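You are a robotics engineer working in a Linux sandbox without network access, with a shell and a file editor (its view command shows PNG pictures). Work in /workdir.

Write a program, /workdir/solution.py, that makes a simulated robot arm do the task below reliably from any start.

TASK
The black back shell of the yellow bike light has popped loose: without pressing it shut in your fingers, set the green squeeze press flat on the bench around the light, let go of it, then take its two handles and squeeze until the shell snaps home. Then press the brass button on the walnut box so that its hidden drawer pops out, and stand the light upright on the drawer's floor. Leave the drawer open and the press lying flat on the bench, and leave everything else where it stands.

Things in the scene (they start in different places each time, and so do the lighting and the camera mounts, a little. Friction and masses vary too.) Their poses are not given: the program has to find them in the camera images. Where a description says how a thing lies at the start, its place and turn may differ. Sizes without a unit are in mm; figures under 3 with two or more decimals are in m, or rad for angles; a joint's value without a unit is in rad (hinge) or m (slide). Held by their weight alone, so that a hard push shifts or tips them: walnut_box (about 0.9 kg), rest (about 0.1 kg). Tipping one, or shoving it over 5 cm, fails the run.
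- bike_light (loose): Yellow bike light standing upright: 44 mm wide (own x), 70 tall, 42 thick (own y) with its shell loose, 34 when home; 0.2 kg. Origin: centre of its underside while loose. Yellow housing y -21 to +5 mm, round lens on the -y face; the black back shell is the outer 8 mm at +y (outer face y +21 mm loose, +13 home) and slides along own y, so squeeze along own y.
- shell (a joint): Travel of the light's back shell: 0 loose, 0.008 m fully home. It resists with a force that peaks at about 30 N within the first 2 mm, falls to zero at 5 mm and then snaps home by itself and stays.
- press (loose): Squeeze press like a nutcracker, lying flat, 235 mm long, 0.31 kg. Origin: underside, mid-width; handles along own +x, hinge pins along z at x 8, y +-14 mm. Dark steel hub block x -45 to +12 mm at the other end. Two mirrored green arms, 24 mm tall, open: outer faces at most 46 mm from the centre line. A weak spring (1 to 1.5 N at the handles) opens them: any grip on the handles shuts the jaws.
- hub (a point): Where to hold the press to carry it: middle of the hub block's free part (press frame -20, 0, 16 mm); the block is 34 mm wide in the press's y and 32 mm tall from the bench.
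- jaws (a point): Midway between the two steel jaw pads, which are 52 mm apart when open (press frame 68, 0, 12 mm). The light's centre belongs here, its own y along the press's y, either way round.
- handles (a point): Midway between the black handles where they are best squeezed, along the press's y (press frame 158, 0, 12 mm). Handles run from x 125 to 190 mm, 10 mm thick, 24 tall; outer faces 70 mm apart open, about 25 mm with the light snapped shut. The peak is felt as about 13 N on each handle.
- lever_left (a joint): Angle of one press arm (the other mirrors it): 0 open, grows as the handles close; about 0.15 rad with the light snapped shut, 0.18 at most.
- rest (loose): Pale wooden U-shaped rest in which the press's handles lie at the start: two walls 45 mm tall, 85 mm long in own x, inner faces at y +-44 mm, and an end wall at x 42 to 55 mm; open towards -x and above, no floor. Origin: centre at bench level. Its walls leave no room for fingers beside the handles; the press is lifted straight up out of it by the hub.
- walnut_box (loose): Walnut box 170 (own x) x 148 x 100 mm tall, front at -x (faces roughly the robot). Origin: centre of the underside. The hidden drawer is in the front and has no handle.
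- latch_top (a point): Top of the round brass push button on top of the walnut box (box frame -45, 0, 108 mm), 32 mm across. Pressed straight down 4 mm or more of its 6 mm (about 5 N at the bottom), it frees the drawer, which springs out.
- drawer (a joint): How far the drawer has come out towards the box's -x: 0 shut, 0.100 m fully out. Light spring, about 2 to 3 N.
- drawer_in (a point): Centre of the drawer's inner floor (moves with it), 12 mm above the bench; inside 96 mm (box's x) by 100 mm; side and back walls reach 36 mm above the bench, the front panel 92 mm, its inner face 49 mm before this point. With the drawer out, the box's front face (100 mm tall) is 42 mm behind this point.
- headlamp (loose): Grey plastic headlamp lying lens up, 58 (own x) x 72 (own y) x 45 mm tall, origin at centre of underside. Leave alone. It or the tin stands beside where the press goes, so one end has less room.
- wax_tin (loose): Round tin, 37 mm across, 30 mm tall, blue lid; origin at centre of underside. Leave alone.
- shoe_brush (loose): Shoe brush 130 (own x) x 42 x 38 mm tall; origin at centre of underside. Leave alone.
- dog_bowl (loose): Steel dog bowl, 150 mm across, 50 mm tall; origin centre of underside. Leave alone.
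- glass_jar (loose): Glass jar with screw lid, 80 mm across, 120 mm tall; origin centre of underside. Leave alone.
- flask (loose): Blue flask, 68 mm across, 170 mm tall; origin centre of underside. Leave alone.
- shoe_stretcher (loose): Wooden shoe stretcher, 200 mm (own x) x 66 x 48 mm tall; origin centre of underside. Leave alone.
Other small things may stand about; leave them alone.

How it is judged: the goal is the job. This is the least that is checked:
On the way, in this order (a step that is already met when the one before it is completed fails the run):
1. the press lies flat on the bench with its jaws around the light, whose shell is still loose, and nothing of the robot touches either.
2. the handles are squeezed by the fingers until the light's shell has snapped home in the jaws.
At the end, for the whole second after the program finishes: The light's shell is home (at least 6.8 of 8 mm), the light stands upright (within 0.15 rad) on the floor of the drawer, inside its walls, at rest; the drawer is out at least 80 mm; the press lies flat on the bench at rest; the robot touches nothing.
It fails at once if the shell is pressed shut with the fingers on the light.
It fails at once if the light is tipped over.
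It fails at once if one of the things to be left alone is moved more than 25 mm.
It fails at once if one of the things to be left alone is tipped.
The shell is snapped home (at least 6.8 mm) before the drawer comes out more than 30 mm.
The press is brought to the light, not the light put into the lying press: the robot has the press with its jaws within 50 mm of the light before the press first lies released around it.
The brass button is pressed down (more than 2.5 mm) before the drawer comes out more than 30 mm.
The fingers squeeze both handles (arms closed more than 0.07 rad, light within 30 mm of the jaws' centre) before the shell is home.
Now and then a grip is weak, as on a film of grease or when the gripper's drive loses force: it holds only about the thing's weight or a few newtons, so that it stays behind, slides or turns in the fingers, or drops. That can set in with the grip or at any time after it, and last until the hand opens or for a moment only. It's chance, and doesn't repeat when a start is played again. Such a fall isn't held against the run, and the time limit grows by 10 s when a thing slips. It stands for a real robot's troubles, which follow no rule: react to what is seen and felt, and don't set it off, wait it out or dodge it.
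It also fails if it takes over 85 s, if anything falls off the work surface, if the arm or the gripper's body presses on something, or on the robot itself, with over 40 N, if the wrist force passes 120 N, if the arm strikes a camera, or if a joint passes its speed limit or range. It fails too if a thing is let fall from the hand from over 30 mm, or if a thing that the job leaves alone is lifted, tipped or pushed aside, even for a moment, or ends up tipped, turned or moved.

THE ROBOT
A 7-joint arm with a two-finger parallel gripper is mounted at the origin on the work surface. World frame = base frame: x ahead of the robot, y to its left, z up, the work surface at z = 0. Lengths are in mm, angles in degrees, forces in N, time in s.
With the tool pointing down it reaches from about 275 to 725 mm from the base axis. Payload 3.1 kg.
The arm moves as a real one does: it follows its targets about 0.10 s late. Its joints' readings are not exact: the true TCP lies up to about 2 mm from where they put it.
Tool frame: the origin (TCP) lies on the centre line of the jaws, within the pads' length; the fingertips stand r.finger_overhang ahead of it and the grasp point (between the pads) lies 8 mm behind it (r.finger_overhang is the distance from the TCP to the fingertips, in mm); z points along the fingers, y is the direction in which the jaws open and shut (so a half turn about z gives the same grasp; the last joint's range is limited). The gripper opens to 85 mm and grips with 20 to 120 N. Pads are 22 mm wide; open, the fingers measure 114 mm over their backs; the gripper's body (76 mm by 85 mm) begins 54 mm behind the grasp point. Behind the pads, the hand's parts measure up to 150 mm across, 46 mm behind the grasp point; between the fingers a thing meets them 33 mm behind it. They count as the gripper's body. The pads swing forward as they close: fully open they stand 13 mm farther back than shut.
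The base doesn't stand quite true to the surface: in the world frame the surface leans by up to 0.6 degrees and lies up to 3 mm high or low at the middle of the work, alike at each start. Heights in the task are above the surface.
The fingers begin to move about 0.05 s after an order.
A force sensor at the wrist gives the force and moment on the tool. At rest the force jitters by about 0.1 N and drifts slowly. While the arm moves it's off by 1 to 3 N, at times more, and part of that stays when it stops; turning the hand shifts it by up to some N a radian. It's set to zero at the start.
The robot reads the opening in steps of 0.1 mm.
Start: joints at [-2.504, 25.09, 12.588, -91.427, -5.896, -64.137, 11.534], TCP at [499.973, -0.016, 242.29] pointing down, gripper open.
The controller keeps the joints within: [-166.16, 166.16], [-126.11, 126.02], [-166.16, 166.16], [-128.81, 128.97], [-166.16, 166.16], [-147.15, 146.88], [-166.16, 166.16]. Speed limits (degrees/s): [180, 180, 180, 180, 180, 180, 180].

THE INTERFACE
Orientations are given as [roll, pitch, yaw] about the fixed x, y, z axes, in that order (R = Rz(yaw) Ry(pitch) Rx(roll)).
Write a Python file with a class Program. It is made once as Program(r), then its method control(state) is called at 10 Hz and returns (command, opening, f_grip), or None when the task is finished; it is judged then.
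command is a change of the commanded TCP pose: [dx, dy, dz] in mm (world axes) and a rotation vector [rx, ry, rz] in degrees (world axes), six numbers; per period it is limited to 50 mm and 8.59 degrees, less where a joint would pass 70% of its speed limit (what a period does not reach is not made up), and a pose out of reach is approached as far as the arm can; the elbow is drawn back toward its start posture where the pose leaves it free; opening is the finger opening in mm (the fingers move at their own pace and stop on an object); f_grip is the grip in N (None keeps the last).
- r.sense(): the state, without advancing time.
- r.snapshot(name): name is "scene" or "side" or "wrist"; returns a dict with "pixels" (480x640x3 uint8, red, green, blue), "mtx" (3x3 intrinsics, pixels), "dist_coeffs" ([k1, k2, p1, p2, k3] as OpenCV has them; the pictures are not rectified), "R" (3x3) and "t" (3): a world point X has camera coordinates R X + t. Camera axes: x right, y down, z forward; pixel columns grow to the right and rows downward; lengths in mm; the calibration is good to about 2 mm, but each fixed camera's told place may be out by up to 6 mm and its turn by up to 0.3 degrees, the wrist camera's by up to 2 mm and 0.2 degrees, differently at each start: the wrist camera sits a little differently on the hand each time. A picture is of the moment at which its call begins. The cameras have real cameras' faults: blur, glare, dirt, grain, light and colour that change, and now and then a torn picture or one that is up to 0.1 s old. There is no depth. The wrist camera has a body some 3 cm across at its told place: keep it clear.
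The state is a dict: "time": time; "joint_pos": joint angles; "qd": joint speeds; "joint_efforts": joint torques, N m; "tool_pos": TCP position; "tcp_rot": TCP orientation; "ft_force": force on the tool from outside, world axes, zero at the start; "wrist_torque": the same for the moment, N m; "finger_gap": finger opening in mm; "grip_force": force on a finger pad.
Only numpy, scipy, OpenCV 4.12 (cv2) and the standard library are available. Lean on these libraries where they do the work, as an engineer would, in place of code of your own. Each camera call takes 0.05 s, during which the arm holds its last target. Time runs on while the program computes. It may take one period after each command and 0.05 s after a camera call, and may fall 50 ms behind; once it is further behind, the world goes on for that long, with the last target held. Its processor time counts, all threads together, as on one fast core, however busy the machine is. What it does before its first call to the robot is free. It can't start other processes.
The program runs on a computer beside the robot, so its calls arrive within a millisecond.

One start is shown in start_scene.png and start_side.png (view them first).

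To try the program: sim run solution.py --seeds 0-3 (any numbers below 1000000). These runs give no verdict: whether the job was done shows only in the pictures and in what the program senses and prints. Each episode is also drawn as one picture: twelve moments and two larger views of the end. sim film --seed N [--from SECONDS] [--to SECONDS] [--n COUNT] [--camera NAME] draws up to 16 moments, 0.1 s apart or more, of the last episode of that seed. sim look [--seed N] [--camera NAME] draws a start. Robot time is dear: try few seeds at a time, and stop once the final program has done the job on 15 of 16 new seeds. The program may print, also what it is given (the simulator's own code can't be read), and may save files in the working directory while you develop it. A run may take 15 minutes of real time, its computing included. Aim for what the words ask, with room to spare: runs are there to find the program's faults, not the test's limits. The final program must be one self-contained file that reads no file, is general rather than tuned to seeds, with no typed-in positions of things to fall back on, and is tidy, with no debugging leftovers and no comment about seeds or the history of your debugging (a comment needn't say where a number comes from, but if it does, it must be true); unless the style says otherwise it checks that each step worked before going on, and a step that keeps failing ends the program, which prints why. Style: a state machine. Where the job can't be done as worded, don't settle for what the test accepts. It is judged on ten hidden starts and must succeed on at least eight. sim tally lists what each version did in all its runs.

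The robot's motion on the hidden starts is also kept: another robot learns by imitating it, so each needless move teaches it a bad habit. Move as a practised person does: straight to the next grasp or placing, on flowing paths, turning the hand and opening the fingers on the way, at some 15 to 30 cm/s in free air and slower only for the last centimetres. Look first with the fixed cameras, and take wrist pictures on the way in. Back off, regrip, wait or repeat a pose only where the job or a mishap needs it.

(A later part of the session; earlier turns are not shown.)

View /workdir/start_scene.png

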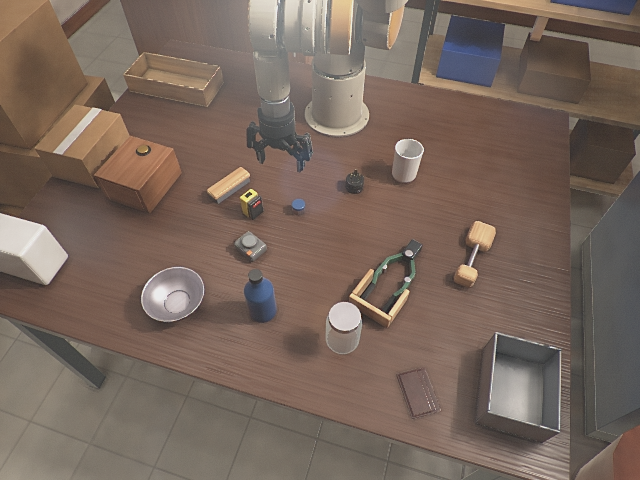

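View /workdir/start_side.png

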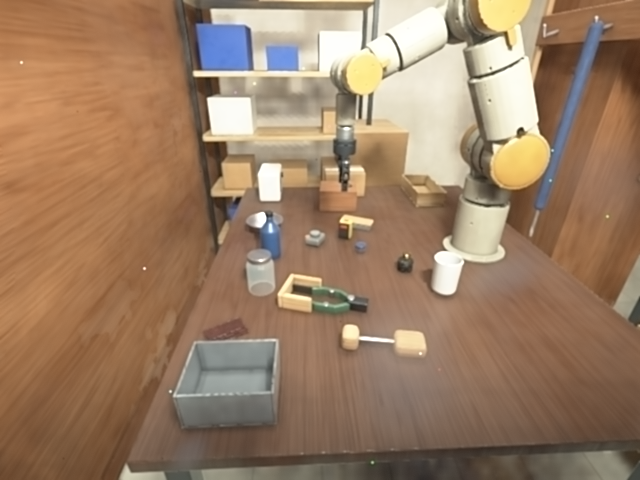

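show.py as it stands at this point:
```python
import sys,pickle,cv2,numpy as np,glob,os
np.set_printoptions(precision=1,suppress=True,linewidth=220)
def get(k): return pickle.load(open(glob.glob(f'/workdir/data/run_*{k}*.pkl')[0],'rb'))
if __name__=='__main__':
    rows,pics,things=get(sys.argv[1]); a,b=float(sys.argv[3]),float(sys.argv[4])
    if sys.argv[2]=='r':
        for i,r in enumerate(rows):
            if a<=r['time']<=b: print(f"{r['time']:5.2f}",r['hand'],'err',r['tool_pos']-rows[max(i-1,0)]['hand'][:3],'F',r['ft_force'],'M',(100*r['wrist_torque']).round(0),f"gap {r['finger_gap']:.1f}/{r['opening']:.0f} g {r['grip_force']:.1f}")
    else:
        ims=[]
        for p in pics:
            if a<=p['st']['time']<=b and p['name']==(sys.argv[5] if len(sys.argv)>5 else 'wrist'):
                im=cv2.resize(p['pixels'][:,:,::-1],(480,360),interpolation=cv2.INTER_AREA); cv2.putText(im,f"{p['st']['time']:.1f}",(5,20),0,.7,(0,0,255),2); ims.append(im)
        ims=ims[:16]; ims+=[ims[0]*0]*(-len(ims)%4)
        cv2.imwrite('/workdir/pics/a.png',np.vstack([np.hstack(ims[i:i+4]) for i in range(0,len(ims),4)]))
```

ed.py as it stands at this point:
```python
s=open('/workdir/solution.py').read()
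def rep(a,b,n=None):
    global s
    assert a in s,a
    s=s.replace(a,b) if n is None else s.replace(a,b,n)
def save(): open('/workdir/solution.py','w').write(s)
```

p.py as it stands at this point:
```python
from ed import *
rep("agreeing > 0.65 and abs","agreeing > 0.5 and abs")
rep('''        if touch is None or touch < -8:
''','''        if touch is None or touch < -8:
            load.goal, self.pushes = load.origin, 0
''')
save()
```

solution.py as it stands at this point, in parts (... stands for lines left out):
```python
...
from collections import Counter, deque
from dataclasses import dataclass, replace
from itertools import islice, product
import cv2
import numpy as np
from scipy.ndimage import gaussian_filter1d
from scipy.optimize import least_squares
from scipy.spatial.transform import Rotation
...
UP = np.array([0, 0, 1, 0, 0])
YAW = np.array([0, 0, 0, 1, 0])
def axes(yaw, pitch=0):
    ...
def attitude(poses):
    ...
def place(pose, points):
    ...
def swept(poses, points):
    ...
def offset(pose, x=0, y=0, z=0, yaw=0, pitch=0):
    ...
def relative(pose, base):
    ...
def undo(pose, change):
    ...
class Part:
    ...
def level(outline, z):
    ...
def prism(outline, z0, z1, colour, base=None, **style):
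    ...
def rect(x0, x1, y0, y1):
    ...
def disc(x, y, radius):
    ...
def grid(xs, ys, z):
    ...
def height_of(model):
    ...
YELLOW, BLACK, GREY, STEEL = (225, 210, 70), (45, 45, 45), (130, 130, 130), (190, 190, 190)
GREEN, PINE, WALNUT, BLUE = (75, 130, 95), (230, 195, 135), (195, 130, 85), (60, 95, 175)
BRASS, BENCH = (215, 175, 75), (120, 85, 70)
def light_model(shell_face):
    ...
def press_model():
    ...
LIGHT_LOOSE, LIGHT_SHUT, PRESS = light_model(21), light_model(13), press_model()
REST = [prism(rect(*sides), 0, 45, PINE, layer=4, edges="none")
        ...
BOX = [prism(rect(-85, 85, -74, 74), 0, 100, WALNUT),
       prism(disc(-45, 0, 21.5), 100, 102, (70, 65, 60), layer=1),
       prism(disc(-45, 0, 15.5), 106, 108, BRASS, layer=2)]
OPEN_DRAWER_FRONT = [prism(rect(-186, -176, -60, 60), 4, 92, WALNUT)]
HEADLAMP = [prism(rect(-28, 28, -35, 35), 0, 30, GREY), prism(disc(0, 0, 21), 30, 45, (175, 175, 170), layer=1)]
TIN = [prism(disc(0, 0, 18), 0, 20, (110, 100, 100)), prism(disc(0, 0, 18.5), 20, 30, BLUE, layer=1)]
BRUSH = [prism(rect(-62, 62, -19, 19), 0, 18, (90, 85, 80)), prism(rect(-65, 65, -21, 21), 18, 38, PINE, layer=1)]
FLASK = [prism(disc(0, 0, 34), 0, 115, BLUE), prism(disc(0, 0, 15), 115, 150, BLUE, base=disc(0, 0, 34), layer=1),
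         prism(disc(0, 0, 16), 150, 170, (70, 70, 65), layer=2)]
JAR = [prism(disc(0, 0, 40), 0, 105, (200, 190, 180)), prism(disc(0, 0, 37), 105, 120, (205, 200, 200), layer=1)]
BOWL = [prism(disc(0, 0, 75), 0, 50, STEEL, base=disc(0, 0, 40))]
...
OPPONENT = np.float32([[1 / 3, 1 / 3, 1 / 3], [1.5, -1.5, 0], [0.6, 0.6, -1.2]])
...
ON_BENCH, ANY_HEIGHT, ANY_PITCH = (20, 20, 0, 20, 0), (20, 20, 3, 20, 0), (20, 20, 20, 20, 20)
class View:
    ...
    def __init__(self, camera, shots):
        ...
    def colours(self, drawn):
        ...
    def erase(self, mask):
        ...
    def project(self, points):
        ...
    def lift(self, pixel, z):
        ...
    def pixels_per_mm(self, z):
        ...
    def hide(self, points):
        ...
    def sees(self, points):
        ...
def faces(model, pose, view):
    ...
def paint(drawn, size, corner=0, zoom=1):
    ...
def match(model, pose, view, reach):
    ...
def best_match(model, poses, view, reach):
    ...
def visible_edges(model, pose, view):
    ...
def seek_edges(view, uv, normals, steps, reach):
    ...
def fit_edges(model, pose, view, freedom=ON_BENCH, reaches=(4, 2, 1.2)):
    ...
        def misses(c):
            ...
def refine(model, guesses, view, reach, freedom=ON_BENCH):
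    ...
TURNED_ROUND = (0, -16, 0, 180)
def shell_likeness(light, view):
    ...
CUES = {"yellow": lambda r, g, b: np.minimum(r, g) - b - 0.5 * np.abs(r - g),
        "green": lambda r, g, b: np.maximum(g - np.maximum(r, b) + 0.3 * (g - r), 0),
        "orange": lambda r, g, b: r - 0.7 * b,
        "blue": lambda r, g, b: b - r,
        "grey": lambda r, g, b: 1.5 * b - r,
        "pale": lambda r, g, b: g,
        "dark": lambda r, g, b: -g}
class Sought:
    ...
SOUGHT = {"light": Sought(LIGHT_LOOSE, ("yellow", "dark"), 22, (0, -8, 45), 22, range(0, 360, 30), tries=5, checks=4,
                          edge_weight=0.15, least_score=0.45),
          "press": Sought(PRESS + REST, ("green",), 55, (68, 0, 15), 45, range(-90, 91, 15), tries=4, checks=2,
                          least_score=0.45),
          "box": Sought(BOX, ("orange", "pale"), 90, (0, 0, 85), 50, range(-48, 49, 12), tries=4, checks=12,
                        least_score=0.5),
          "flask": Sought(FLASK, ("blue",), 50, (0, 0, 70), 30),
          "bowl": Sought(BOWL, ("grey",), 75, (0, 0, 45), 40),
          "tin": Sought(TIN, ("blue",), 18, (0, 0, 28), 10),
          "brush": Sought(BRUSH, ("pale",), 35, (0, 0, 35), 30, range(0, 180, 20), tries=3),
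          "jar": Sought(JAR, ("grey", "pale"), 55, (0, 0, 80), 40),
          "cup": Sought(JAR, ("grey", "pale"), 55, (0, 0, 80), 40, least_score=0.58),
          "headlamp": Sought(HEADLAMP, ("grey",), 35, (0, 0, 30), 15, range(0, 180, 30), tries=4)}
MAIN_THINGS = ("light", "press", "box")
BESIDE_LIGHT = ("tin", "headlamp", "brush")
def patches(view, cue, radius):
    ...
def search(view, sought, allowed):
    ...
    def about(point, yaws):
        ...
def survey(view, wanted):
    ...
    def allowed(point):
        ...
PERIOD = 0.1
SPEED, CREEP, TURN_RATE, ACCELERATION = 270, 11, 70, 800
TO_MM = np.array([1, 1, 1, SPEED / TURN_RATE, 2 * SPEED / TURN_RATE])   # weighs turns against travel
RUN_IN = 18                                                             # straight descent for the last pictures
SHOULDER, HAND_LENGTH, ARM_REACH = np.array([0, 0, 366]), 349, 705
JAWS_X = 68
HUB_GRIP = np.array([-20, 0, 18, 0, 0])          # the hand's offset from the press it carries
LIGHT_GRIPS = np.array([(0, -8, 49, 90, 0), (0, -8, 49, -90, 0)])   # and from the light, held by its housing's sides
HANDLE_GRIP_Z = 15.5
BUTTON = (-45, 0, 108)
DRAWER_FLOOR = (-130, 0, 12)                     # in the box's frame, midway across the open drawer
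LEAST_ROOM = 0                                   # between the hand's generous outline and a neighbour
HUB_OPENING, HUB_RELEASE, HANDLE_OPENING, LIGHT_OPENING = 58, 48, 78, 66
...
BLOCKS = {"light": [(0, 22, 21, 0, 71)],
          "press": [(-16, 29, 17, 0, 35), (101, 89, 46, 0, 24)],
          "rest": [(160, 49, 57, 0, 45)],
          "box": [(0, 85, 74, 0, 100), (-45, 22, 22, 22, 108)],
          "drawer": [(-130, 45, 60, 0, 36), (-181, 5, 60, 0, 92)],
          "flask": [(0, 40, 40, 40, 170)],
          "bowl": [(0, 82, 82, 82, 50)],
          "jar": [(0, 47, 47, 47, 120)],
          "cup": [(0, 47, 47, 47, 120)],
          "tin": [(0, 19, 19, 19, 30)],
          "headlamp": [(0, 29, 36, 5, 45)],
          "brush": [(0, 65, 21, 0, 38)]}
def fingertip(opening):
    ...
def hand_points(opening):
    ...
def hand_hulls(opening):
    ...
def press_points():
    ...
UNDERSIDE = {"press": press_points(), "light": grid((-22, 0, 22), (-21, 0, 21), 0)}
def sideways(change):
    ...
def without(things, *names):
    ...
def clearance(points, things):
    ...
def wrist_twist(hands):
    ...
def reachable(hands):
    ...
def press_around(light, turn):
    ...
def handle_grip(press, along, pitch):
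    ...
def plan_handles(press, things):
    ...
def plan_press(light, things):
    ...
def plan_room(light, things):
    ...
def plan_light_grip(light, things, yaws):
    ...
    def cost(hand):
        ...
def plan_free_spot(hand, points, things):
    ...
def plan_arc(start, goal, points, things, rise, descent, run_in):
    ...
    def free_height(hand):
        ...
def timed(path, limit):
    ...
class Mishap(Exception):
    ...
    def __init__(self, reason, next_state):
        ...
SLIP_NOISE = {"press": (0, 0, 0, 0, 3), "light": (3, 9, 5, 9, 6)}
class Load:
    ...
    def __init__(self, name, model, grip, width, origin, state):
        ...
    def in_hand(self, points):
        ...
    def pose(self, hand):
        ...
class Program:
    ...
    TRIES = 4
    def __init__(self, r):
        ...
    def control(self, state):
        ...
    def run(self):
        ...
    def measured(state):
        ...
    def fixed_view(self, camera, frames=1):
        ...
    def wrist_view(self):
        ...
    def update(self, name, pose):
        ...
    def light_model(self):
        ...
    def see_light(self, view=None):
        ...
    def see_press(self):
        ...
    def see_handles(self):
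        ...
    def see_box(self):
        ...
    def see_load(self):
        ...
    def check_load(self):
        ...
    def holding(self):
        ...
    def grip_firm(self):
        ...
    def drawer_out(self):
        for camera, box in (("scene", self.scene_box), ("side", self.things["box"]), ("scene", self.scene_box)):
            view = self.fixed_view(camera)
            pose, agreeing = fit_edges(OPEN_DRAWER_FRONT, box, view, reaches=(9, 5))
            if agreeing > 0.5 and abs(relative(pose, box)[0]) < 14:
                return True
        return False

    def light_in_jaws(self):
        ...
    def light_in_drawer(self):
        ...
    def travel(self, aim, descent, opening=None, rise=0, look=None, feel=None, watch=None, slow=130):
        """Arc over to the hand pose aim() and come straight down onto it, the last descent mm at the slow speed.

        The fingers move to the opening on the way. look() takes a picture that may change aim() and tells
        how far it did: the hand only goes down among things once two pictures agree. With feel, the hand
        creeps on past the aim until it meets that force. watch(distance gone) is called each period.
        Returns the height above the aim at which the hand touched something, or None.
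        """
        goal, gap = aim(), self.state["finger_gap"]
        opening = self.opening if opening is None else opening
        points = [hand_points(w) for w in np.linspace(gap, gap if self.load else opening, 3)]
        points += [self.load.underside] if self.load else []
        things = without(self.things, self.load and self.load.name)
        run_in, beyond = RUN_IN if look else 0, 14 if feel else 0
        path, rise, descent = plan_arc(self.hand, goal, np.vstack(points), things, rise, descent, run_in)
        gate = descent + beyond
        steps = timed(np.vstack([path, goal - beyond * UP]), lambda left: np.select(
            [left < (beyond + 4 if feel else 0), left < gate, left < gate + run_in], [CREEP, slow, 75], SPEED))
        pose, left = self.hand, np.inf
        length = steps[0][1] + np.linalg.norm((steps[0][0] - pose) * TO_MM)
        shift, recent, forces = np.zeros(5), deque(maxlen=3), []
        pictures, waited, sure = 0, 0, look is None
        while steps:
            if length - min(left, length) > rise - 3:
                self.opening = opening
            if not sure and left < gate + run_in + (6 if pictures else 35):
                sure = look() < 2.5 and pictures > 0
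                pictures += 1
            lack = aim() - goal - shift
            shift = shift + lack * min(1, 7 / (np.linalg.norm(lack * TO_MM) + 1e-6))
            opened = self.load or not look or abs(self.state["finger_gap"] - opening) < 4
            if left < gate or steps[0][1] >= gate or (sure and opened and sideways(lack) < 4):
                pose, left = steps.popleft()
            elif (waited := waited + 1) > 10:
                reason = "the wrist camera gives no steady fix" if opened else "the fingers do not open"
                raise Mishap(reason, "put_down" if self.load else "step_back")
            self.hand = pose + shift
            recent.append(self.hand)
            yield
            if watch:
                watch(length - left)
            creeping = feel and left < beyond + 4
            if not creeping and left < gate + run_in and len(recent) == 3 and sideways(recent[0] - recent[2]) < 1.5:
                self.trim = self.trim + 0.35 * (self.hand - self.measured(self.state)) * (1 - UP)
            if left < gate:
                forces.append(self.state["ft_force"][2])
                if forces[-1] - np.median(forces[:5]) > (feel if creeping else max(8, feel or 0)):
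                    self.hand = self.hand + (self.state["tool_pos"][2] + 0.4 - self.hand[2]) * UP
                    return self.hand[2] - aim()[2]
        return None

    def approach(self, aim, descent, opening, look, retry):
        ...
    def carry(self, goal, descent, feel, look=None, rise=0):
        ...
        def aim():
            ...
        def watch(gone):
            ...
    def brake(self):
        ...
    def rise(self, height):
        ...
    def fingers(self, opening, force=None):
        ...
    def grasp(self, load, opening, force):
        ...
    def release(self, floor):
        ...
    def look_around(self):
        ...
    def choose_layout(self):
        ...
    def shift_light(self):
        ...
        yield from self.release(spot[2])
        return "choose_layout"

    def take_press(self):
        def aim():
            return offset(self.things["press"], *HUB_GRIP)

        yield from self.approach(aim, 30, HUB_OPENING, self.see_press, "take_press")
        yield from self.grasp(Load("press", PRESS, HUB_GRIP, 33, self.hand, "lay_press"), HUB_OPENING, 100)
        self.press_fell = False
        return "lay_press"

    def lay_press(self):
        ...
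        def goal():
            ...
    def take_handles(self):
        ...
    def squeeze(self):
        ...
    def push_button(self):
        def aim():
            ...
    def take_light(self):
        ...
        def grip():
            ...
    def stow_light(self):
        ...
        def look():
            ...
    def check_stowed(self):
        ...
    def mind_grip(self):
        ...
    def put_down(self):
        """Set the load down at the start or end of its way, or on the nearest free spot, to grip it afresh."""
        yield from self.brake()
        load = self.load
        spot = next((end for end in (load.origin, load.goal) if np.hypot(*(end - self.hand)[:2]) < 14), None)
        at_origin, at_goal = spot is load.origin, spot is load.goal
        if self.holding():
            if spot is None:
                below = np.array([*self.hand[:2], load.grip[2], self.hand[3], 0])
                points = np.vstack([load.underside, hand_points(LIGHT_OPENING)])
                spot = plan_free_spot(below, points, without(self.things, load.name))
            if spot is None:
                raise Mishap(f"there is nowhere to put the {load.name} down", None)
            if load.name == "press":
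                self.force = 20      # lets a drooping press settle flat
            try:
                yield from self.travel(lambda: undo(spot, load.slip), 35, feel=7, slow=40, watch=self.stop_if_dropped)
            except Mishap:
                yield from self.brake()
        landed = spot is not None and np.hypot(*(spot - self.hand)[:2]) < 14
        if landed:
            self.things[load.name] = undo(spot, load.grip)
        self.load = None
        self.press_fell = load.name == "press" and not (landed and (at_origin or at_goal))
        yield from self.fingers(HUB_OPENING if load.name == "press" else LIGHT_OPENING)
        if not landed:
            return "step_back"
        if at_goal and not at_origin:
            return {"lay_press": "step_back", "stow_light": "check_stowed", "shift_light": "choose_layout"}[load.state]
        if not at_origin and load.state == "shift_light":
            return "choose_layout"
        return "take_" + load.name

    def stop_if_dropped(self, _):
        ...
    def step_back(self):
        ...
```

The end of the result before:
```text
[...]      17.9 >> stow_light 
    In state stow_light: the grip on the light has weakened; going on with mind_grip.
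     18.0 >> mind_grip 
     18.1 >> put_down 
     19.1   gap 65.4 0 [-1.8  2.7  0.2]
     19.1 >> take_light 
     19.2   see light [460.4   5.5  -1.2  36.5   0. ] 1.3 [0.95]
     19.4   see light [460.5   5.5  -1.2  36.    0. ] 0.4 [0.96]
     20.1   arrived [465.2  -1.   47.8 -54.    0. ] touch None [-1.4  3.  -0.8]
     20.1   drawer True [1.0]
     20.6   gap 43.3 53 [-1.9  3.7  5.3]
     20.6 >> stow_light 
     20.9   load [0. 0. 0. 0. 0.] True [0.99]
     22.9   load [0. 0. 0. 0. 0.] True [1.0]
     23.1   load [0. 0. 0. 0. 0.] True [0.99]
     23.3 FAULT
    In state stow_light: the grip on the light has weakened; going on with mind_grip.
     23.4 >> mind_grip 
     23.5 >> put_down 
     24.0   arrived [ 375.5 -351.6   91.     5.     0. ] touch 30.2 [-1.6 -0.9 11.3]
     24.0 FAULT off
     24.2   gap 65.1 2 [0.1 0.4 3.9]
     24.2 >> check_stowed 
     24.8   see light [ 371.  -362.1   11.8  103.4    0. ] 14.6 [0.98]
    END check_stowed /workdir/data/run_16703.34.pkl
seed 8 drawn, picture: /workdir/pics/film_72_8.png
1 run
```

```bash
cd /workdir && python3 show.py 16703.34 r 17.4 19.2; echo; python3 show.py 16695.99 r 5.6 6.9
```

View /workdir/pics/film_73_5.png

```text
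17.45 [466.3  -0.9  47.8 -53.7   0. ] err [-1.5 -0.7  3.4] F [-1.6  2.9 -0.9] M [-2.  0.  3.] gap 66.0/31 g 0.0
17.60 [466.3  -0.9  47.8 -53.7   0. ] err [-0.8 -0.7 -0.4] F [-2.1  2.8 -0.3] M [-1.  3.  3.] gap 60.2/31 g 0.0
17.70 [466.3  -0.9  47.8 -53.7   0. ] err [-0.2 -0.6 -0.6] F [-1.7  3.1 -0.4] M [-2.  1.  3.] gap 45.4/31 g 0.0
17.80 [466.3  -0.9  47.8 -53.7   0. ] err [ 0.7 -0.5 -0.4] F [ 0.4  4.  10.7] M [-6. 23.  2.] gap 43.3/31 g 53.5
17.90 [466.3  -0.9  51.9 -53.7   0. ] err [ 0.7 -0.5 -0.5] F [-2.1  6.1 23.1] M [65. 19.  1.] gap 43.3/31 g 54.9
18.00 [466.3  -0.9  51.9 -53.7   0. ] err [-0.9 -0.4 -5.8] F [-2.2  3.  -2. ] M [-0.  4.  2.] gap 43.8/31 g 15.4
18.10 [466.3  -0.9  51.9 -53.7   0. ] err [ 0.3 -0.4 -2.5] F [-1.8  2.7  0.1] M [-8. 10.  2.] gap 43.9/31 g 6.6
18.20 [466.3  -0.9  55.8 -53.7   0. ] err [ 0.8 -0.6 -0.5] F [-1.8  2.6 -0.5] M [-9. 10.  3.] gap 43.9/31 g 6.2
18.30 [466.3  -0.9  67.2 -53.7   0. ] err [ 0.4 -0.3 -3.8] F [-0.7  3.1 -1.1] M [  1. -10.   2.] gap 43.9/31 g 6.0
18.40 [466.3  -0.9  78.9 -53.7   0. ] err [ -0.7  -0.3 -10.9] F [-0.4  3.3 -1.5] M [  5. -12.   2.] gap 43.9/31 g 5.2
18.50 [466.3  -0.9  81.4 -53.7   0. ] err [ -1.9  -0.7 -11.4] F [-0.9  3.2 -0.3] M [  5. -11.   3.] gap 43.9/31 g 5.6
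18.60 [466.3  -0.9  77.5 -53.7   0. ] err [-1.9 -1.1 -2.3] F [-3.2  1.9  2.3] M [-12.  19.   3.] gap 42.0/31 g 0.3
18.70 [466.6  -0.8  77.5 -53.7  -0. ] err [ 0.5 -0.7  4.8] F [-1.   2.7  0.5] M [-3. -2.  2.] gap 31.1/31 g 0.0
18.80 [466.6  -0.8  77.5 -53.7  -0. ] err [ 0.1 -0.3  3.4] F [-1.2  3.   0.4] M [-1. -3.  3.] gap 31.0/66 g 0.0
18.90 [466.6  -0.8  77.5 -53.7  -0. ] err [ 0.2 -0.2  1.9] F [-1.5  3.  -0. ] M [-1.  0.  3.] gap 36.9/66 g 0.0
19.00 [466.6  -0.8  77.5 -53.7  -0. ] err [ 0.9 -0.2  1.3] F [-1.7  2.9  0.1] M [-1.  0.  2.] gap 51.7/66 g 0.0
19.10 [466.5  -0.8  81.2 -53.7  -0. ] err [ 1.7 -0.1  1.2] F [-1.8  2.7  0.2] M [-1.  0.  3.] gap 65.4/66 g 0.0
19.20 [465.2  -0.9  91.4 -53.5  -0. ] err [ 2.2  0.  -2.7] F [-1.8  2.8 -0.1] M [-1.  1.  3.] gap 66.0/66 g 0.0

 5.62 [341.9  40.6  64.1   4.3   0. ] err [ 0.2 -0.6 12.3] F [-0.3 -0.  -2.3] M [-2. 13. -1.] gap 32.3/20 g 101.2
 5.72 [341.9  40.6  51.2   4.3   0. ] err [-0.2 -0.2 12.1] F [-0.5  0.3 -2.6] M [-3. 14. -2.] gap 32.3/20 g 101.2
 5.83 [341.9  40.6  38.2   4.3   0. ] err [-0.3  0.1 11.9] F [-1.  -0.1 -3. ] M [-2. 15. -1.] gap 32.3/20 g 101.2
 5.92 [341.9  40.6  26.6   4.3   0. ] err [-0.2  0.3 11.8] F [-0.5  0.3 -2.7] M [-2. 13. -1.] gap 32.3/20 g 101.2
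 6.03 [341.9  40.6  22.1   4.3   0. ] err [-0.1  0.3 10.5] F [-0.5 -0.5 -3.3] M [-1. 13. -1.] gap 32.3/20 g 101.2
 6.12 [341.9  40.6  21.    4.3   0. ] err [-0.8  0.1  3.8] F [-0.3 -0.  -4.2] M [-1. 13. -1.] gap 32.3/20 g 101.1
 6.22 [341.9  40.6  19.9   4.3   0. ] err [-1.3 -0.1  0.4] F [-0.5  0.  -3.6] M [-2. 13. -1.] gap 32.3/20 g 101.1
 6.33 [341.9  40.6  18.8   4.3   0. ] err [-0.7  0.2  1.1] F [-0.2  0.2 -2.9] M [-1. 10. -2.] gap 32.3/20 g 101.1
 6.42 [341.9  40.6  17.7   4.3   0. ] err [-0.6  0.5  1.7] F [-0.4  0.1 -2.9] M [-1. 13. -2.] gap 32.3/20 g 101.1
 6.53 [341.9  40.6  16.6   4.3   0. ] err [-1.3  0.5  1.5] F [-0.7 -0.1 -3.2] M [-1. 14. -2.] gap 32.3/20 g 101.1
 6.62 [341.9  40.6  15.5   4.3   0. ] err [-1.9  0.3  1.2] F [-0.5  0.1 -0.5] M [-3. -7.  1.] gap 32.3/20 g 101.5
 6.72 [341.9  40.6  18.1   4.3   0. ] err [-1.8  0.2  2.1] F [-4.8  8.4 46.8] M [127.  83.  -1.] gap 32.3/48 g 107.8
 6.83 [341.9  40.6  18.1   4.3   0. ] err [-2.6  0.1 -1.6] F [-0.6  0.2 -1.1] M [ 1.  5. -1.] gap 38.2/48 g 0.0
```

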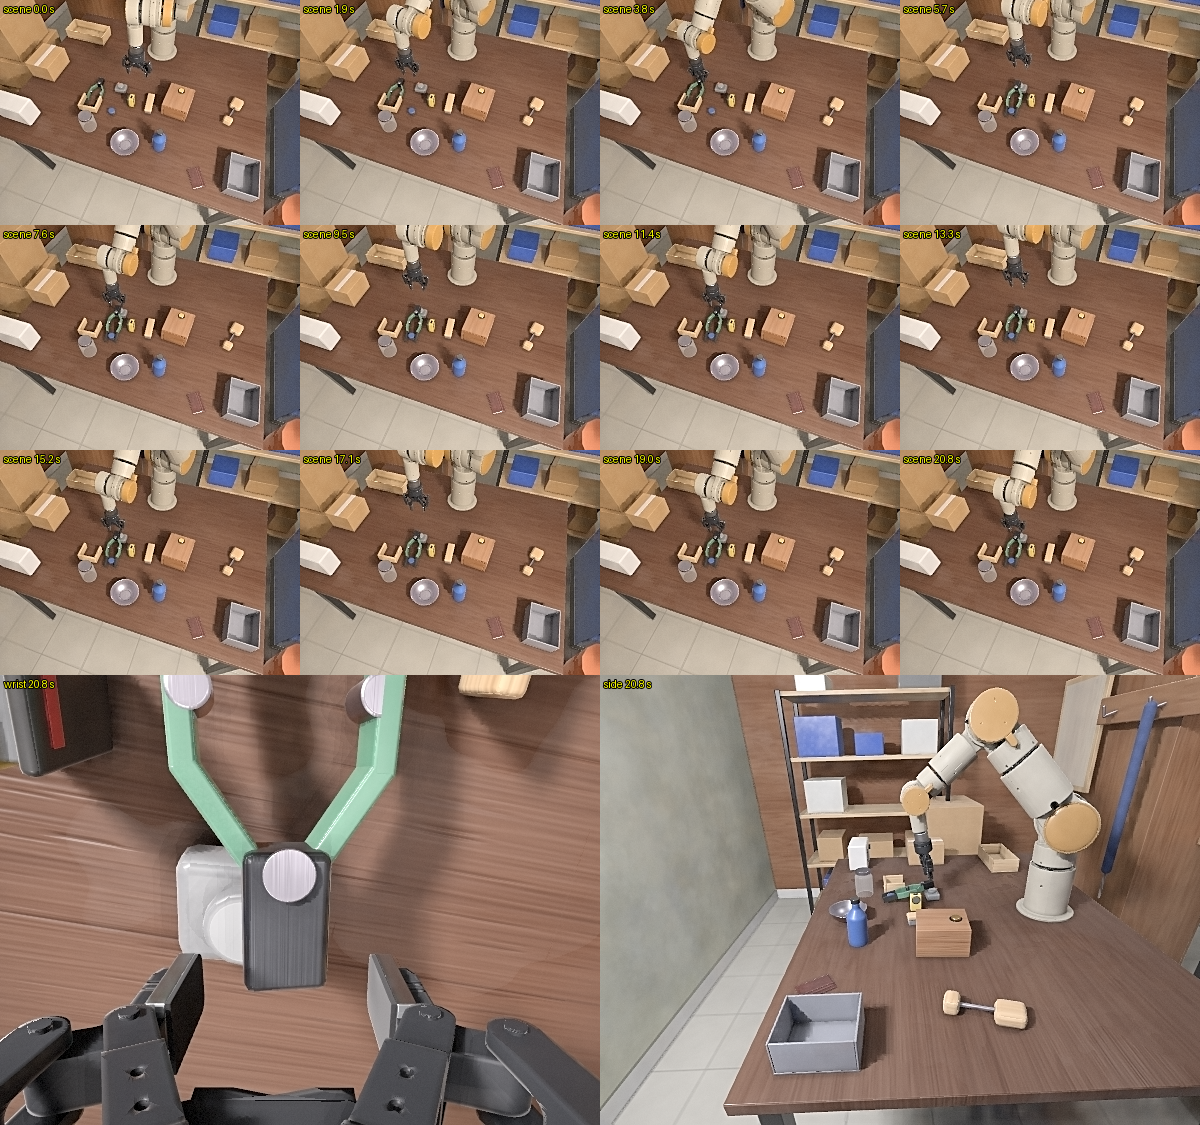

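```bash
cd /workdir && cat > p.py <<'E'
from ed import *
rep("agreeing > 0.5 and abs","agreeing > 0.4 and abs")
rep('''            elif (waited := waited + 1) > 10:
''','''            elif not (sure and opened) and (waited := waited + 1) > 10:
''')
rep('''self.approach(aim, 30, HUB_OPENING, self.see_press, "take_press")''','''self.approach(aim, 60 if self.press_fell else 30, HUB_OPENING, self.see_press, "take_press")''')
rep('''            try:
                yield from self.travel(lambda: undo(spot, load.slip), 35, feel=7, slow=40, watch=self.stop_if_dropped)
''','''            goal = undo(spot, load.slip)
            try:
                yield from self.travel(lambda: goal, np.clip(self.hand[2] - goal[2], 0, 35), slow=40,
                                       feel=None if at_origin else 7, watch=self.stop_if_dropped)
''')
save()
E
python3 p.py
mk(){ cat solution.py devtail.py flt.py > $1.py; echo "def FAULT(s,c): return weak(s,c,$2)" >> $1.py; }
mk fa "'lay_press',1.0,0.45,4"; mk fb "'lay_press',0.25,99,0.9"; mk fc "'stow_light',0.05,99,0.7"; mk fd "'stow_light',1.3,99,0.65"
(sim run fa.py --seeds 5 > la.txt 2>&1 & sim run fb.py --seeds 9 > lb.txt 2>&1 & sim run fc.py --seeds 10 > lc.txt 2>&1 & sim run fd.py --seeds 11 > ld.txt 2>&1 & wait); cat la.txt lb.txt lc.txt ld.txt
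```

```text
seed 5: ran (29.12 s, 0.92 s of it while the program computed)
  peaks (forces smoothed over 0.04 s; joint_speed as a share of its limit): {'wrist_N': 29.03, 'joint_speed': 0.34}
  printed:
      0.0 >> look_around 
      0.0   see light [ 524.6  -42.4    0.  -175.1    0. ] 6.2 [1.0, 1.0, 1.0, 1.0, 0.95, 1.0, 0.84]
      0.0 >> choose_layout 
      0.0 >> take_press 180
      2.2   see press None inf [0.38]
      2.4   see press [ 455.9 -283.3   -1.3    4.2    0. ] 4.7 [0.92]
      2.6   see press [ 456.1 -283.    -1.1    4.7    0. ] 0.5 [0.93]
      3.1   arrived [ 436.2 -284.7   16.9    4.7    0. ] touch None [-0.3 -0.8 -1. ]
      3.5   gap 32.4 104 [1.6 0.  9.6]
      3.5 >> lay_press 
      3.9   load [ 1.   0.5  0.3 -0.4  0. ] True [0.85]
      4.6 FAULT
    In state lay_press: the grip on the press has weakened; going on with mind_grip.
      4.7 >> mind_grip 
      4.8 >> put_down 
      4.9 FAULT off
      5.2   gap 58.0 0 [ 0.1 -0.2  0.2]
      5.2 >> step_back 
      6.0   arrived [ 420.4 -129.9  230.     5.3    0. ] touch None [-0.4 -0.3  1.2]
      6.0 >> choose_layout 
      6.0 >> take_press 177
      7.3   see press [ 488.4 -216.4    1.2   30.     8.9] 17.3 [0.92]
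      7.5   see press [ 488.  -216.3    1.7   30.1    9.1] 0.4 [0.95]
      9.0   arrived [ 468.5 -227.6   16.3   30.1    9.1] touch None [-1.  -0.9 -1.1]
      9.4   gap 32.7 99 [-1.3 -1.1 -2.1]
      9.4 >> lay_press 
      9.8   load [ 1.3 -0.2  2.7 -0.2  0. ] True [0.88]
     10.7   load [ 1.6  0.1  3.4 -0.3  0. ] True [0.88]
     10.7   see light [ 523.6  -42.5    0.  -169.6    0. ] 6.9 [0.7]
     11.0   load [ 1.5 -0.   3.2 -0.2  0. ] True [0.9]
     11.0   see light [ 524.1  -42.9    0.  -173.7    0. ] 2.7 [0.85]
     11.1   load [ 1.2 -0.1  2.7 -0.3  0. ] True [0.91]
     11.1   see light [ 523.9  -43.7    0.  -174.9    0. ] 1.4 [0.98]
     12.9   arrived [434.8 -46.9  12.6   2.4   0. ] touch -2.7 [-3.5  2.9 20.6]
     13.1   gap 48.0 0 [ 1.  -0.3  0.6]
     13.1 >> take_handles 
     14.2   see press [454.3 -45.8  -3.1   1.7   0. ] 3.3 [0.77]
     14.4   see press [455.3 -45.5  -3.1   1.5   0. ] 1.2 [0.97]
     15.1   arrived [613.3 -41.4  12.4   1.5   0. ] touch None [-0.   0.2 -1.3]
     15.1 >> squeeze 
     15.6   gap 28.5 43 [-1.1  1.6 21.8]
     16.0   gap 77.2 0 [ 0.  -0.4  0.2]
     16.0 >> push_button 
     17.7   see box [454.8 230.2  -3.4  -2.5   0. ] 4.3 [0.81]
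     17.9   see box [454.8 230.2  -3.7  -2.7   0. ] 0.2 [0.92]
     19.3   arrived [409.9 232.4 111.7  -2.7   0. ] touch -3.6 [-4.4 -0.  24.1]
     19.3 >> take_light 
     21.2   see light [ 525.2  -48.5   -3.1 -174.4    0. ] 5.3 [0.92]
     21.4   see light [ 524.9  -48.2   -3.1 -174.     0. ] 0.6 [0.98]
     22.2   arrived [524.  -40.2  45.9 -84.    0. ] touch None [ 2.7 -1.2 -1.2]
     22.2   drawer True [1.0]
     22.6   gap 43.3 54 [ 1.7  0.8 16.5]
     22.6 >> stow_light 
     23.0   load [0. 0. 0. 0. 0.] True [0.98]
     25.2   load [0. 0. 0. 0. 0.] True [0.84]
     25.4   load [0. 0. 0. 0. 0.] True [0.98]
     26.7   arrived [321.  236.6  56.4  -2.7   0. ] touch -1.0 [-1.9 -0.4  8.2]
     27.0   gap 66.0 0 [ 0.4 -0.1  0.1]
     27.0 >> check_stowed 
     27.8   see light [327.  236.9   8.3 -91.4   0. ] 2.4 [0.84]
    END check_stowed /workdir/data/run_16800.38.pkl
seed 5 drawn, picture: /workdir/pics/film_76_5.png
1 run
seed 9: ran (28.27 s, 0.62 s of it while the program computed)
  peaks (forces smoothed over 0.04 s; joint_speed as a share of its limit): {'wrist_N': 22.61, 'joint_speed': 0.33}
  printed:
      0.0 >> look_around 
      0.0   see light [481.8   0.    0.  149.7   0. ] 5.2 [0.89, 0.94, 0.89, 0.75, 1.0, 0.98, 0.84]
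      0.0 >> choose_layout 
      0.0 >> take_press 186
      2.5   see press [ 351.8 -351.4    0.8  -18.9    0. ] 7.7 [0.69]
      2.7   see press [ 350.7 -351.    -0.1  -18.3    0. ] 1.5 [0.87]
      3.3   arrived [ 331.7 -344.7   17.9  -18.3    0. ] touch None [ 0.  -0.5 -1.1]
      3.7   gap 32.4 103 [ 1.2  0.  10.2]
      3.7 >> lay_press 
    In state lay_press: the grip on the press has weakened; going on with mind_grip.
      3.9 >> mind_grip 
      4.0   load [ 2.   0.2 -4.  -0.9  0. ] True [0.79]
      4.0 >> lay_press 
      4.3 FAULT
    In state lay_press: the grip on the press has weakened; going on with mind_grip.
      4.5 >> mind_grip 
      4.6 >> put_down 
      6.2   arrived [ 329.6 -344.3   21.8  -17.3    0. ] touch None [-0.  -0.8 -3.6]
      6.2 FAULT off
      6.5   gap 58.0 0 [-0.4 -0.8 -0.4]
      6.5 >> take_press 186
      6.7   see press [ 350.8 -350.2   -0.6  -18.     0. ] 0.9 [0.85]
      6.9   see press [ 350.6 -350.    -1.   -18.     0. ] 0.3 [0.79]
      7.6   arrived [ 331.5 -343.8   17.   -18.     0. ] touch None [-0.7 -0.5 -1.4]
      8.0   gap 32.4 103 [ 1.2 -0.5 10.9]
      8.0 >> lay_press 
      8.4   load [ 2.4  0.3  1.  -0.2  0. ] True [0.79]
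     10.0   load [2.2 0.  0.7 0.1 0. ] True [0.78]
     10.0   see light [482.3   1.3   0.  149.9   0. ] 1.4 [0.65]
     10.2   load [2.1 0.  0.6 0.  0. ] True [0.83]
     10.2   see light [481.9  -0.1   0.  149.5   0. ] 1.6 [0.98]
     11.9   arrived [399.9  37.3  15.2 -24.5   0. ] touch -2.1 [-1.1 -0.2  7.5]
     12.1   gap 48.0 0 [ 0.  -0.6  0.2]
     12.1 >> take_handles 
     13.3   see press [416.6  28.2  -2.5 -24.2   0. ] 2.2 [0.87]
     13.5   see press [417.3  28.1  -2.5 -24.3   0. ] 0.8 [0.92]
     14.1   arrived [561.3 -37.   13.  -24.3   0. ] touch None [-0.2 -0.4 -0.9]
     14.1 >> squeeze 
     14.6   gap 28.7 43 [-0.9  0.7 17.6]
     15.0   gap 77.3 0 [-0.3 -0.7  0. ]
     15.0 >> push_button 
     17.1   see box [501.4 381.3  -2.2   6.6   0. ] 3.7 [0.97]
     17.4   see box [501.2 380.7  -3.    5.4   0. ] 1.2 [0.96]
     18.8   arrived [456.4 376.5 111.2   5.4   0. ] touch -4.8 [ 0.8 -1.1 14.8]
     18.8 >> take_light 
     20.7   see light [479.8  -5.4  -2.5 149.    0. ] 5.9 [0.78]
     21.0   see light [479.8  -6.3  -2.5 148.8   0. ] 1.0 [0.67]
     21.7   arrived [483.9   0.5  46.5  58.8   0. ] touch None [-0.2  1.6 -1.2]
     21.7   drawer True [1.0]
     22.2   gap 43.3 52 [-0.2  1.6 -1.9]
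     22.2 >> stow_light 
     22.6   load [0. 0. 0. 0. 0.] True [0.95]
     24.3   load [0. 0. 0. 0. 0.] True [0.89]
     24.5   load [0. 0. 0. 0. 0.] True [0.89]
     25.8   arrived [375.7 368.9  57.4   5.4   0. ] touch -0.6 [-2.4 -1.1  9.4]
     26.1   gap 66.0 0 [-0.  -0.1 -0.3]
     26.1 >> check_stowed 
     26.9   see light [371.  367.    9.   95.3   0. ] 2.2 [0.97]
    END check_stowed /workdir/data/run_16799.09.pkl
seed 9 drawn, picture: /workdir/pics/film_74_9.png
1 run
seed 10: ran (26.38 s, 0.63 s of it while the program computed)
  peaks (forces smoothed over 0.04 s; joint_speed as a share of its limit): {'wrist_N': 26.58, 'joint_speed': 0.36}
  printed:
      0.0 >> look_around 
      0.0   see light [ 493.6   12.8    0.  -100.4    0. ] 6.1 [0.97, 1.0, 0.74, 0.97, 0.75, 0.77, 0.96, 0.77]
      0.0 >> choose_layout 
      0.0 >> take_press 0
      2.4   see press [460.8 325.   -1.2  -4.8   0. ] 9.3 [0.76]
      2.6   see press [462.  325.2  -1.4  -5.6   0. ] 1.7 [0.79]
      3.2   arrived [442.1 327.2  16.6  -5.6   0. ] touch None [-0.  -0.4 -1.3]
      3.6   gap 32.3 103 [0.1 1.8 8.7]
      3.6 >> lay_press 
      4.0   load [ 1.1  2.  -1.  -0.4  0. ] True [0.91]
      5.9   load [ 0.4  1.7 -2.4 -0.5  0. ] True [0.95]
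      5.9   see light [ 497.3   10.2    0.  -101.7    0. ] 5.2 [0.76]
      6.1   load [ 0.3  1.7 -2.7 -0.5  0. ] True [0.94]
      6.1   see light [ 498.2    9.7    0.  -100.5    0. ] 1.6 [0.95]
      8.1   arrived [ 512.7   96.9   17.3 -100.1    0. ] touch -3.3 [-2.3  3.6 19.5]
      8.3   gap 48.0 0 [2.6 1.  1. ]
      8.3 >> take_handles 
      9.4   see press [ 510.3   80.    -3.7 -100.4    0. ] 3.5 [0.89]
      9.6   see press [ 509.6   78.9   -3.7 -100.2    0. ] 1.4 [0.9]
     10.3   arrived [ 481.5  -76.6   11.8 -100.2    0. ] touch None [ 1.5  1.  -0.9]
     10.3 >> squeeze 
     10.8   gap 28.9 42 [ 0.8  4.9 23.7]
     11.2   gap 77.3 0 [ 1.6  0.6 -0. ]
     11.2 >> push_button 
     13.3   see box [ 570.  -346.1   -1.2   -6.     0. ] 6.8 [0.94]
     13.6   see box [ 569.4 -346.2   -2.1   -5.9    0. ] 0.6 [0.96]
     14.9   arrived [ 524.6 -341.5  113.7   -5.9    0. ] touch -3.2 [-3.3  1.3 10.9]
     14.9 >> take_light 
     16.5   see light [498.7  11.   -3.7 -99.    0. ] 2.2 [0.98]
     16.7   see light [499.   10.2  -3.7 -99.8   0. ] 1.3 [0.93]
     17.5   arrived [491.2  11.6  45.3  -9.8   0. ] touch None [ 0.3  0.1 -1. ]
     17.5   drawer True [0.61]
     17.9   gap 43.3 52 [-0.3 -0.1 -2.6]
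     17.9 >> stow_light 
     18.0 FAULT
    In state stow_light: the grip on the light has weakened; going on with mind_grip.
     18.1 >> mind_grip 
     18.2 >> put_down 
     18.8   arrived [491.2  11.6  45.3  -9.8   0. ] touch None [0.1 1.  0.5]
     18.8 FAULT off
     19.1   gap 66.0 0 [-0.1 -0.1 -0.1]
     19.1 >> take_light 
     19.4   see light [496.7  11.6  -3.7 -99.9   0. ] 2.7 [1.0]
     19.6   see light [496.7  11.7  -3.7 -99.7   0. ] 0.2 [1.0]
     20.3   arrived [488.8  13.   45.3  -9.7   0. ] touch None [ 0.2 -0.1 -1.4]
     20.3   drawer True [0.63]
     20.8   gap 43.3 52 [ 0.9 -0.1 -2.3]
     20.8 >> stow_light 
     21.2   load [0. 0. 0. 0. 0.] True [0.98]
     22.5   load [0. 0. 0. 0. 0.] True [1.0]
     22.8   load [0. 0. 0. 0. 0.] True [1.0]
     23.9   arrived [ 436.1 -332.3   59.1   -5.9    0. ] touch 0.2 [-0.6  1.2  3.3]
     24.2   gap 66.0 0 [-0.   0.  -0.3]
     24.2 >> check_stowed 
     25.0   see light [ 446.  -330.8    9.9  -96.1    0. ] 2.9 [0.98]
    END check_stowed /workdir/data/run_16796.76.pkl
seed 10 drawn, picture: /workdir/pics/film_77_10.png
1 run
seed 11: ran (28.47 s, 0.72 s of it while the program computed)
  peaks (forces smoothed over 0.04 s; joint_speed as a share of its limit): {'wrist_N': 21.41, 'joint_speed': 0.33}
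  printed:
      0.0 >> look_around 
      0.0   see light [493.7  12.7   0.   13.5   0. ] 5.5 [1.0, 1.0, 0.97, 0.96, 0.88, 0.86, 0.86, 0.87, 0.87, 0.43, 0.44, 0.43, 0.44, 0.87, 0.86, 0.88, 0.88, 0.81]
      0.0 >> choose_layout 
      0.0 >> take_press 0
      2.5   see press [348.5 308.9  -1.9   6.3   0. ] 5.6 [0.81]
      2.7   see press [348.5 309.1  -1.8   5.3   0. ] 0.8 [0.95]
      3.3   arrived [328.6 307.3  16.2   5.3   0. ] touch None [ 0.2 -0.2 -1.4]
      3.7   gap 32.3 102 [0.8 0.1 0.3]
      3.7 >> lay_press 
    In state lay_press: the grip on the press has weakened; going on with mind_grip.
      3.9 >> mind_grip 
      4.0   load [ 0.7 -0.1 -6.1  0.2  0. ] True [0.94]
      4.0 >> lay_press 
      4.5   load [ 0.6 -0.1 -6.4  0.2  0. ] True [0.96]
      5.8   load [-0.2  0.  -7.6 -0.1  0. ] True [0.91]
      5.8   see light None inf [0.0]
      6.1   load [-0.3 -0.2 -7.7  0.1  0. ] True [0.96]
      6.1   see light [494.1  11.3   0.   13.    0. ] 1.7 [0.73]
      7.7   arrived [408.6  -8.3  23.3  12.9   0. ] touch -2.3 [-1.8  0.1  8. ]
      7.9   gap 48.0 0 [ 0.8 -0.1  0.6]
      7.9 >> take_handles 
      9.0   see press [424.   -4.3  -2.7  12.7   0. ] 2.4 [0.92]
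      9.2   see press [425.4  -3.5  -2.7  12.5   0. ] 1.7 [0.97]
      9.8   arrived [579.7  30.6  12.8  12.5   0. ] touch None [ 0.4 -0.4 -1.4]
      9.8 >> squeeze 
     10.3   gap 29.2 43 [ 0.1  3.3 18.9]
     10.7   gap 77.3 0 [ 0.4 -0.4 -0.1]
     10.7 >> push_button 
     12.9   see box [ 571.3 -424.     0.    -9.3    0. ] 3.2 [0.86]
     13.1   see box [ 571.1 -423.4   -1.    -8.1    0. ] 1.2 [0.94]
     14.5   arrived [ 526.6 -417.1  114.1   -8.1    0. ] touch -3.9 [-1.1  2.  10.2]
     14.5 >> take_light 
     16.7   see light [494.5  16.6  -2.7  14.1   0. ] 5.8 [0.85]
     17.0   see light [495.   16.9  -2.7  14.7   0. ] 0.9 [0.89]
     17.7   arrived [497.    9.1  46.3 -75.3   0. ] touch None [-1.1  0.6 -1. ]
     17.7   drawer True [0.56]
     18.2   gap 43.3 54 [-0.8  3.5 17.6]
     18.2 >> stow_light 
     18.6   load [0. 0. 0. 0. 0.] True [1.0]
     19.5 FAULT
    In state stow_light: the grip on the light has weakened; going on with mind_grip.
     19.6 >> mind_grip 
     19.7 >> put_down 
     21.7   arrived [ 472.  -195.9   46.8  -33.3    0. ] touch -2.2 [-2.1  1.3  4.9]
     21.7 FAULT off
     22.0   gap 66.0 0 [-0.9  0.3  0.1]
     22.0 >> take_light 
     22.3   see light [ 465.2 -192.4    0.    57.1    0. ] 1.1 [0.65]
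     22.6   see light [ 465.3 -191.5    0.    57.4    0. ] 1.0 [0.81]
     23.2   arrived [ 472.  -195.8   49.   -32.6    0. ] touch None [-1.1  0.3 -1.1]
     23.2   drawer True [0.57]
     23.7   gap 43.3 52 [ 0.1  0.  -1.7]
     23.7 >> stow_light 
     24.1   load [0. 0. 0. 0. 0.] True [1.0]
     24.8   load [0. 0. 0. 0. 0.] True [1.0]
     25.1   load [0. 0. 0. 0. 0.] True [0.99]
     26.1   arrived [ 446.4 -405.6   62.    -8.1    0. ] touch 2.0 [-0.9  1.1  4. ]
     26.4   gap 66.0 0 [-0.4 -0.1 -0.1]
     26.4 >> check_stowed 
     27.1   see light [ 439.  -403.8   11.    81.9    0. ] 1.4 [0.8]
    END check_stowed /workdir/data/run_16800.64.pkl
seed 11 drawn, picture: /workdir/pics/film_75_11.png
1 run
```

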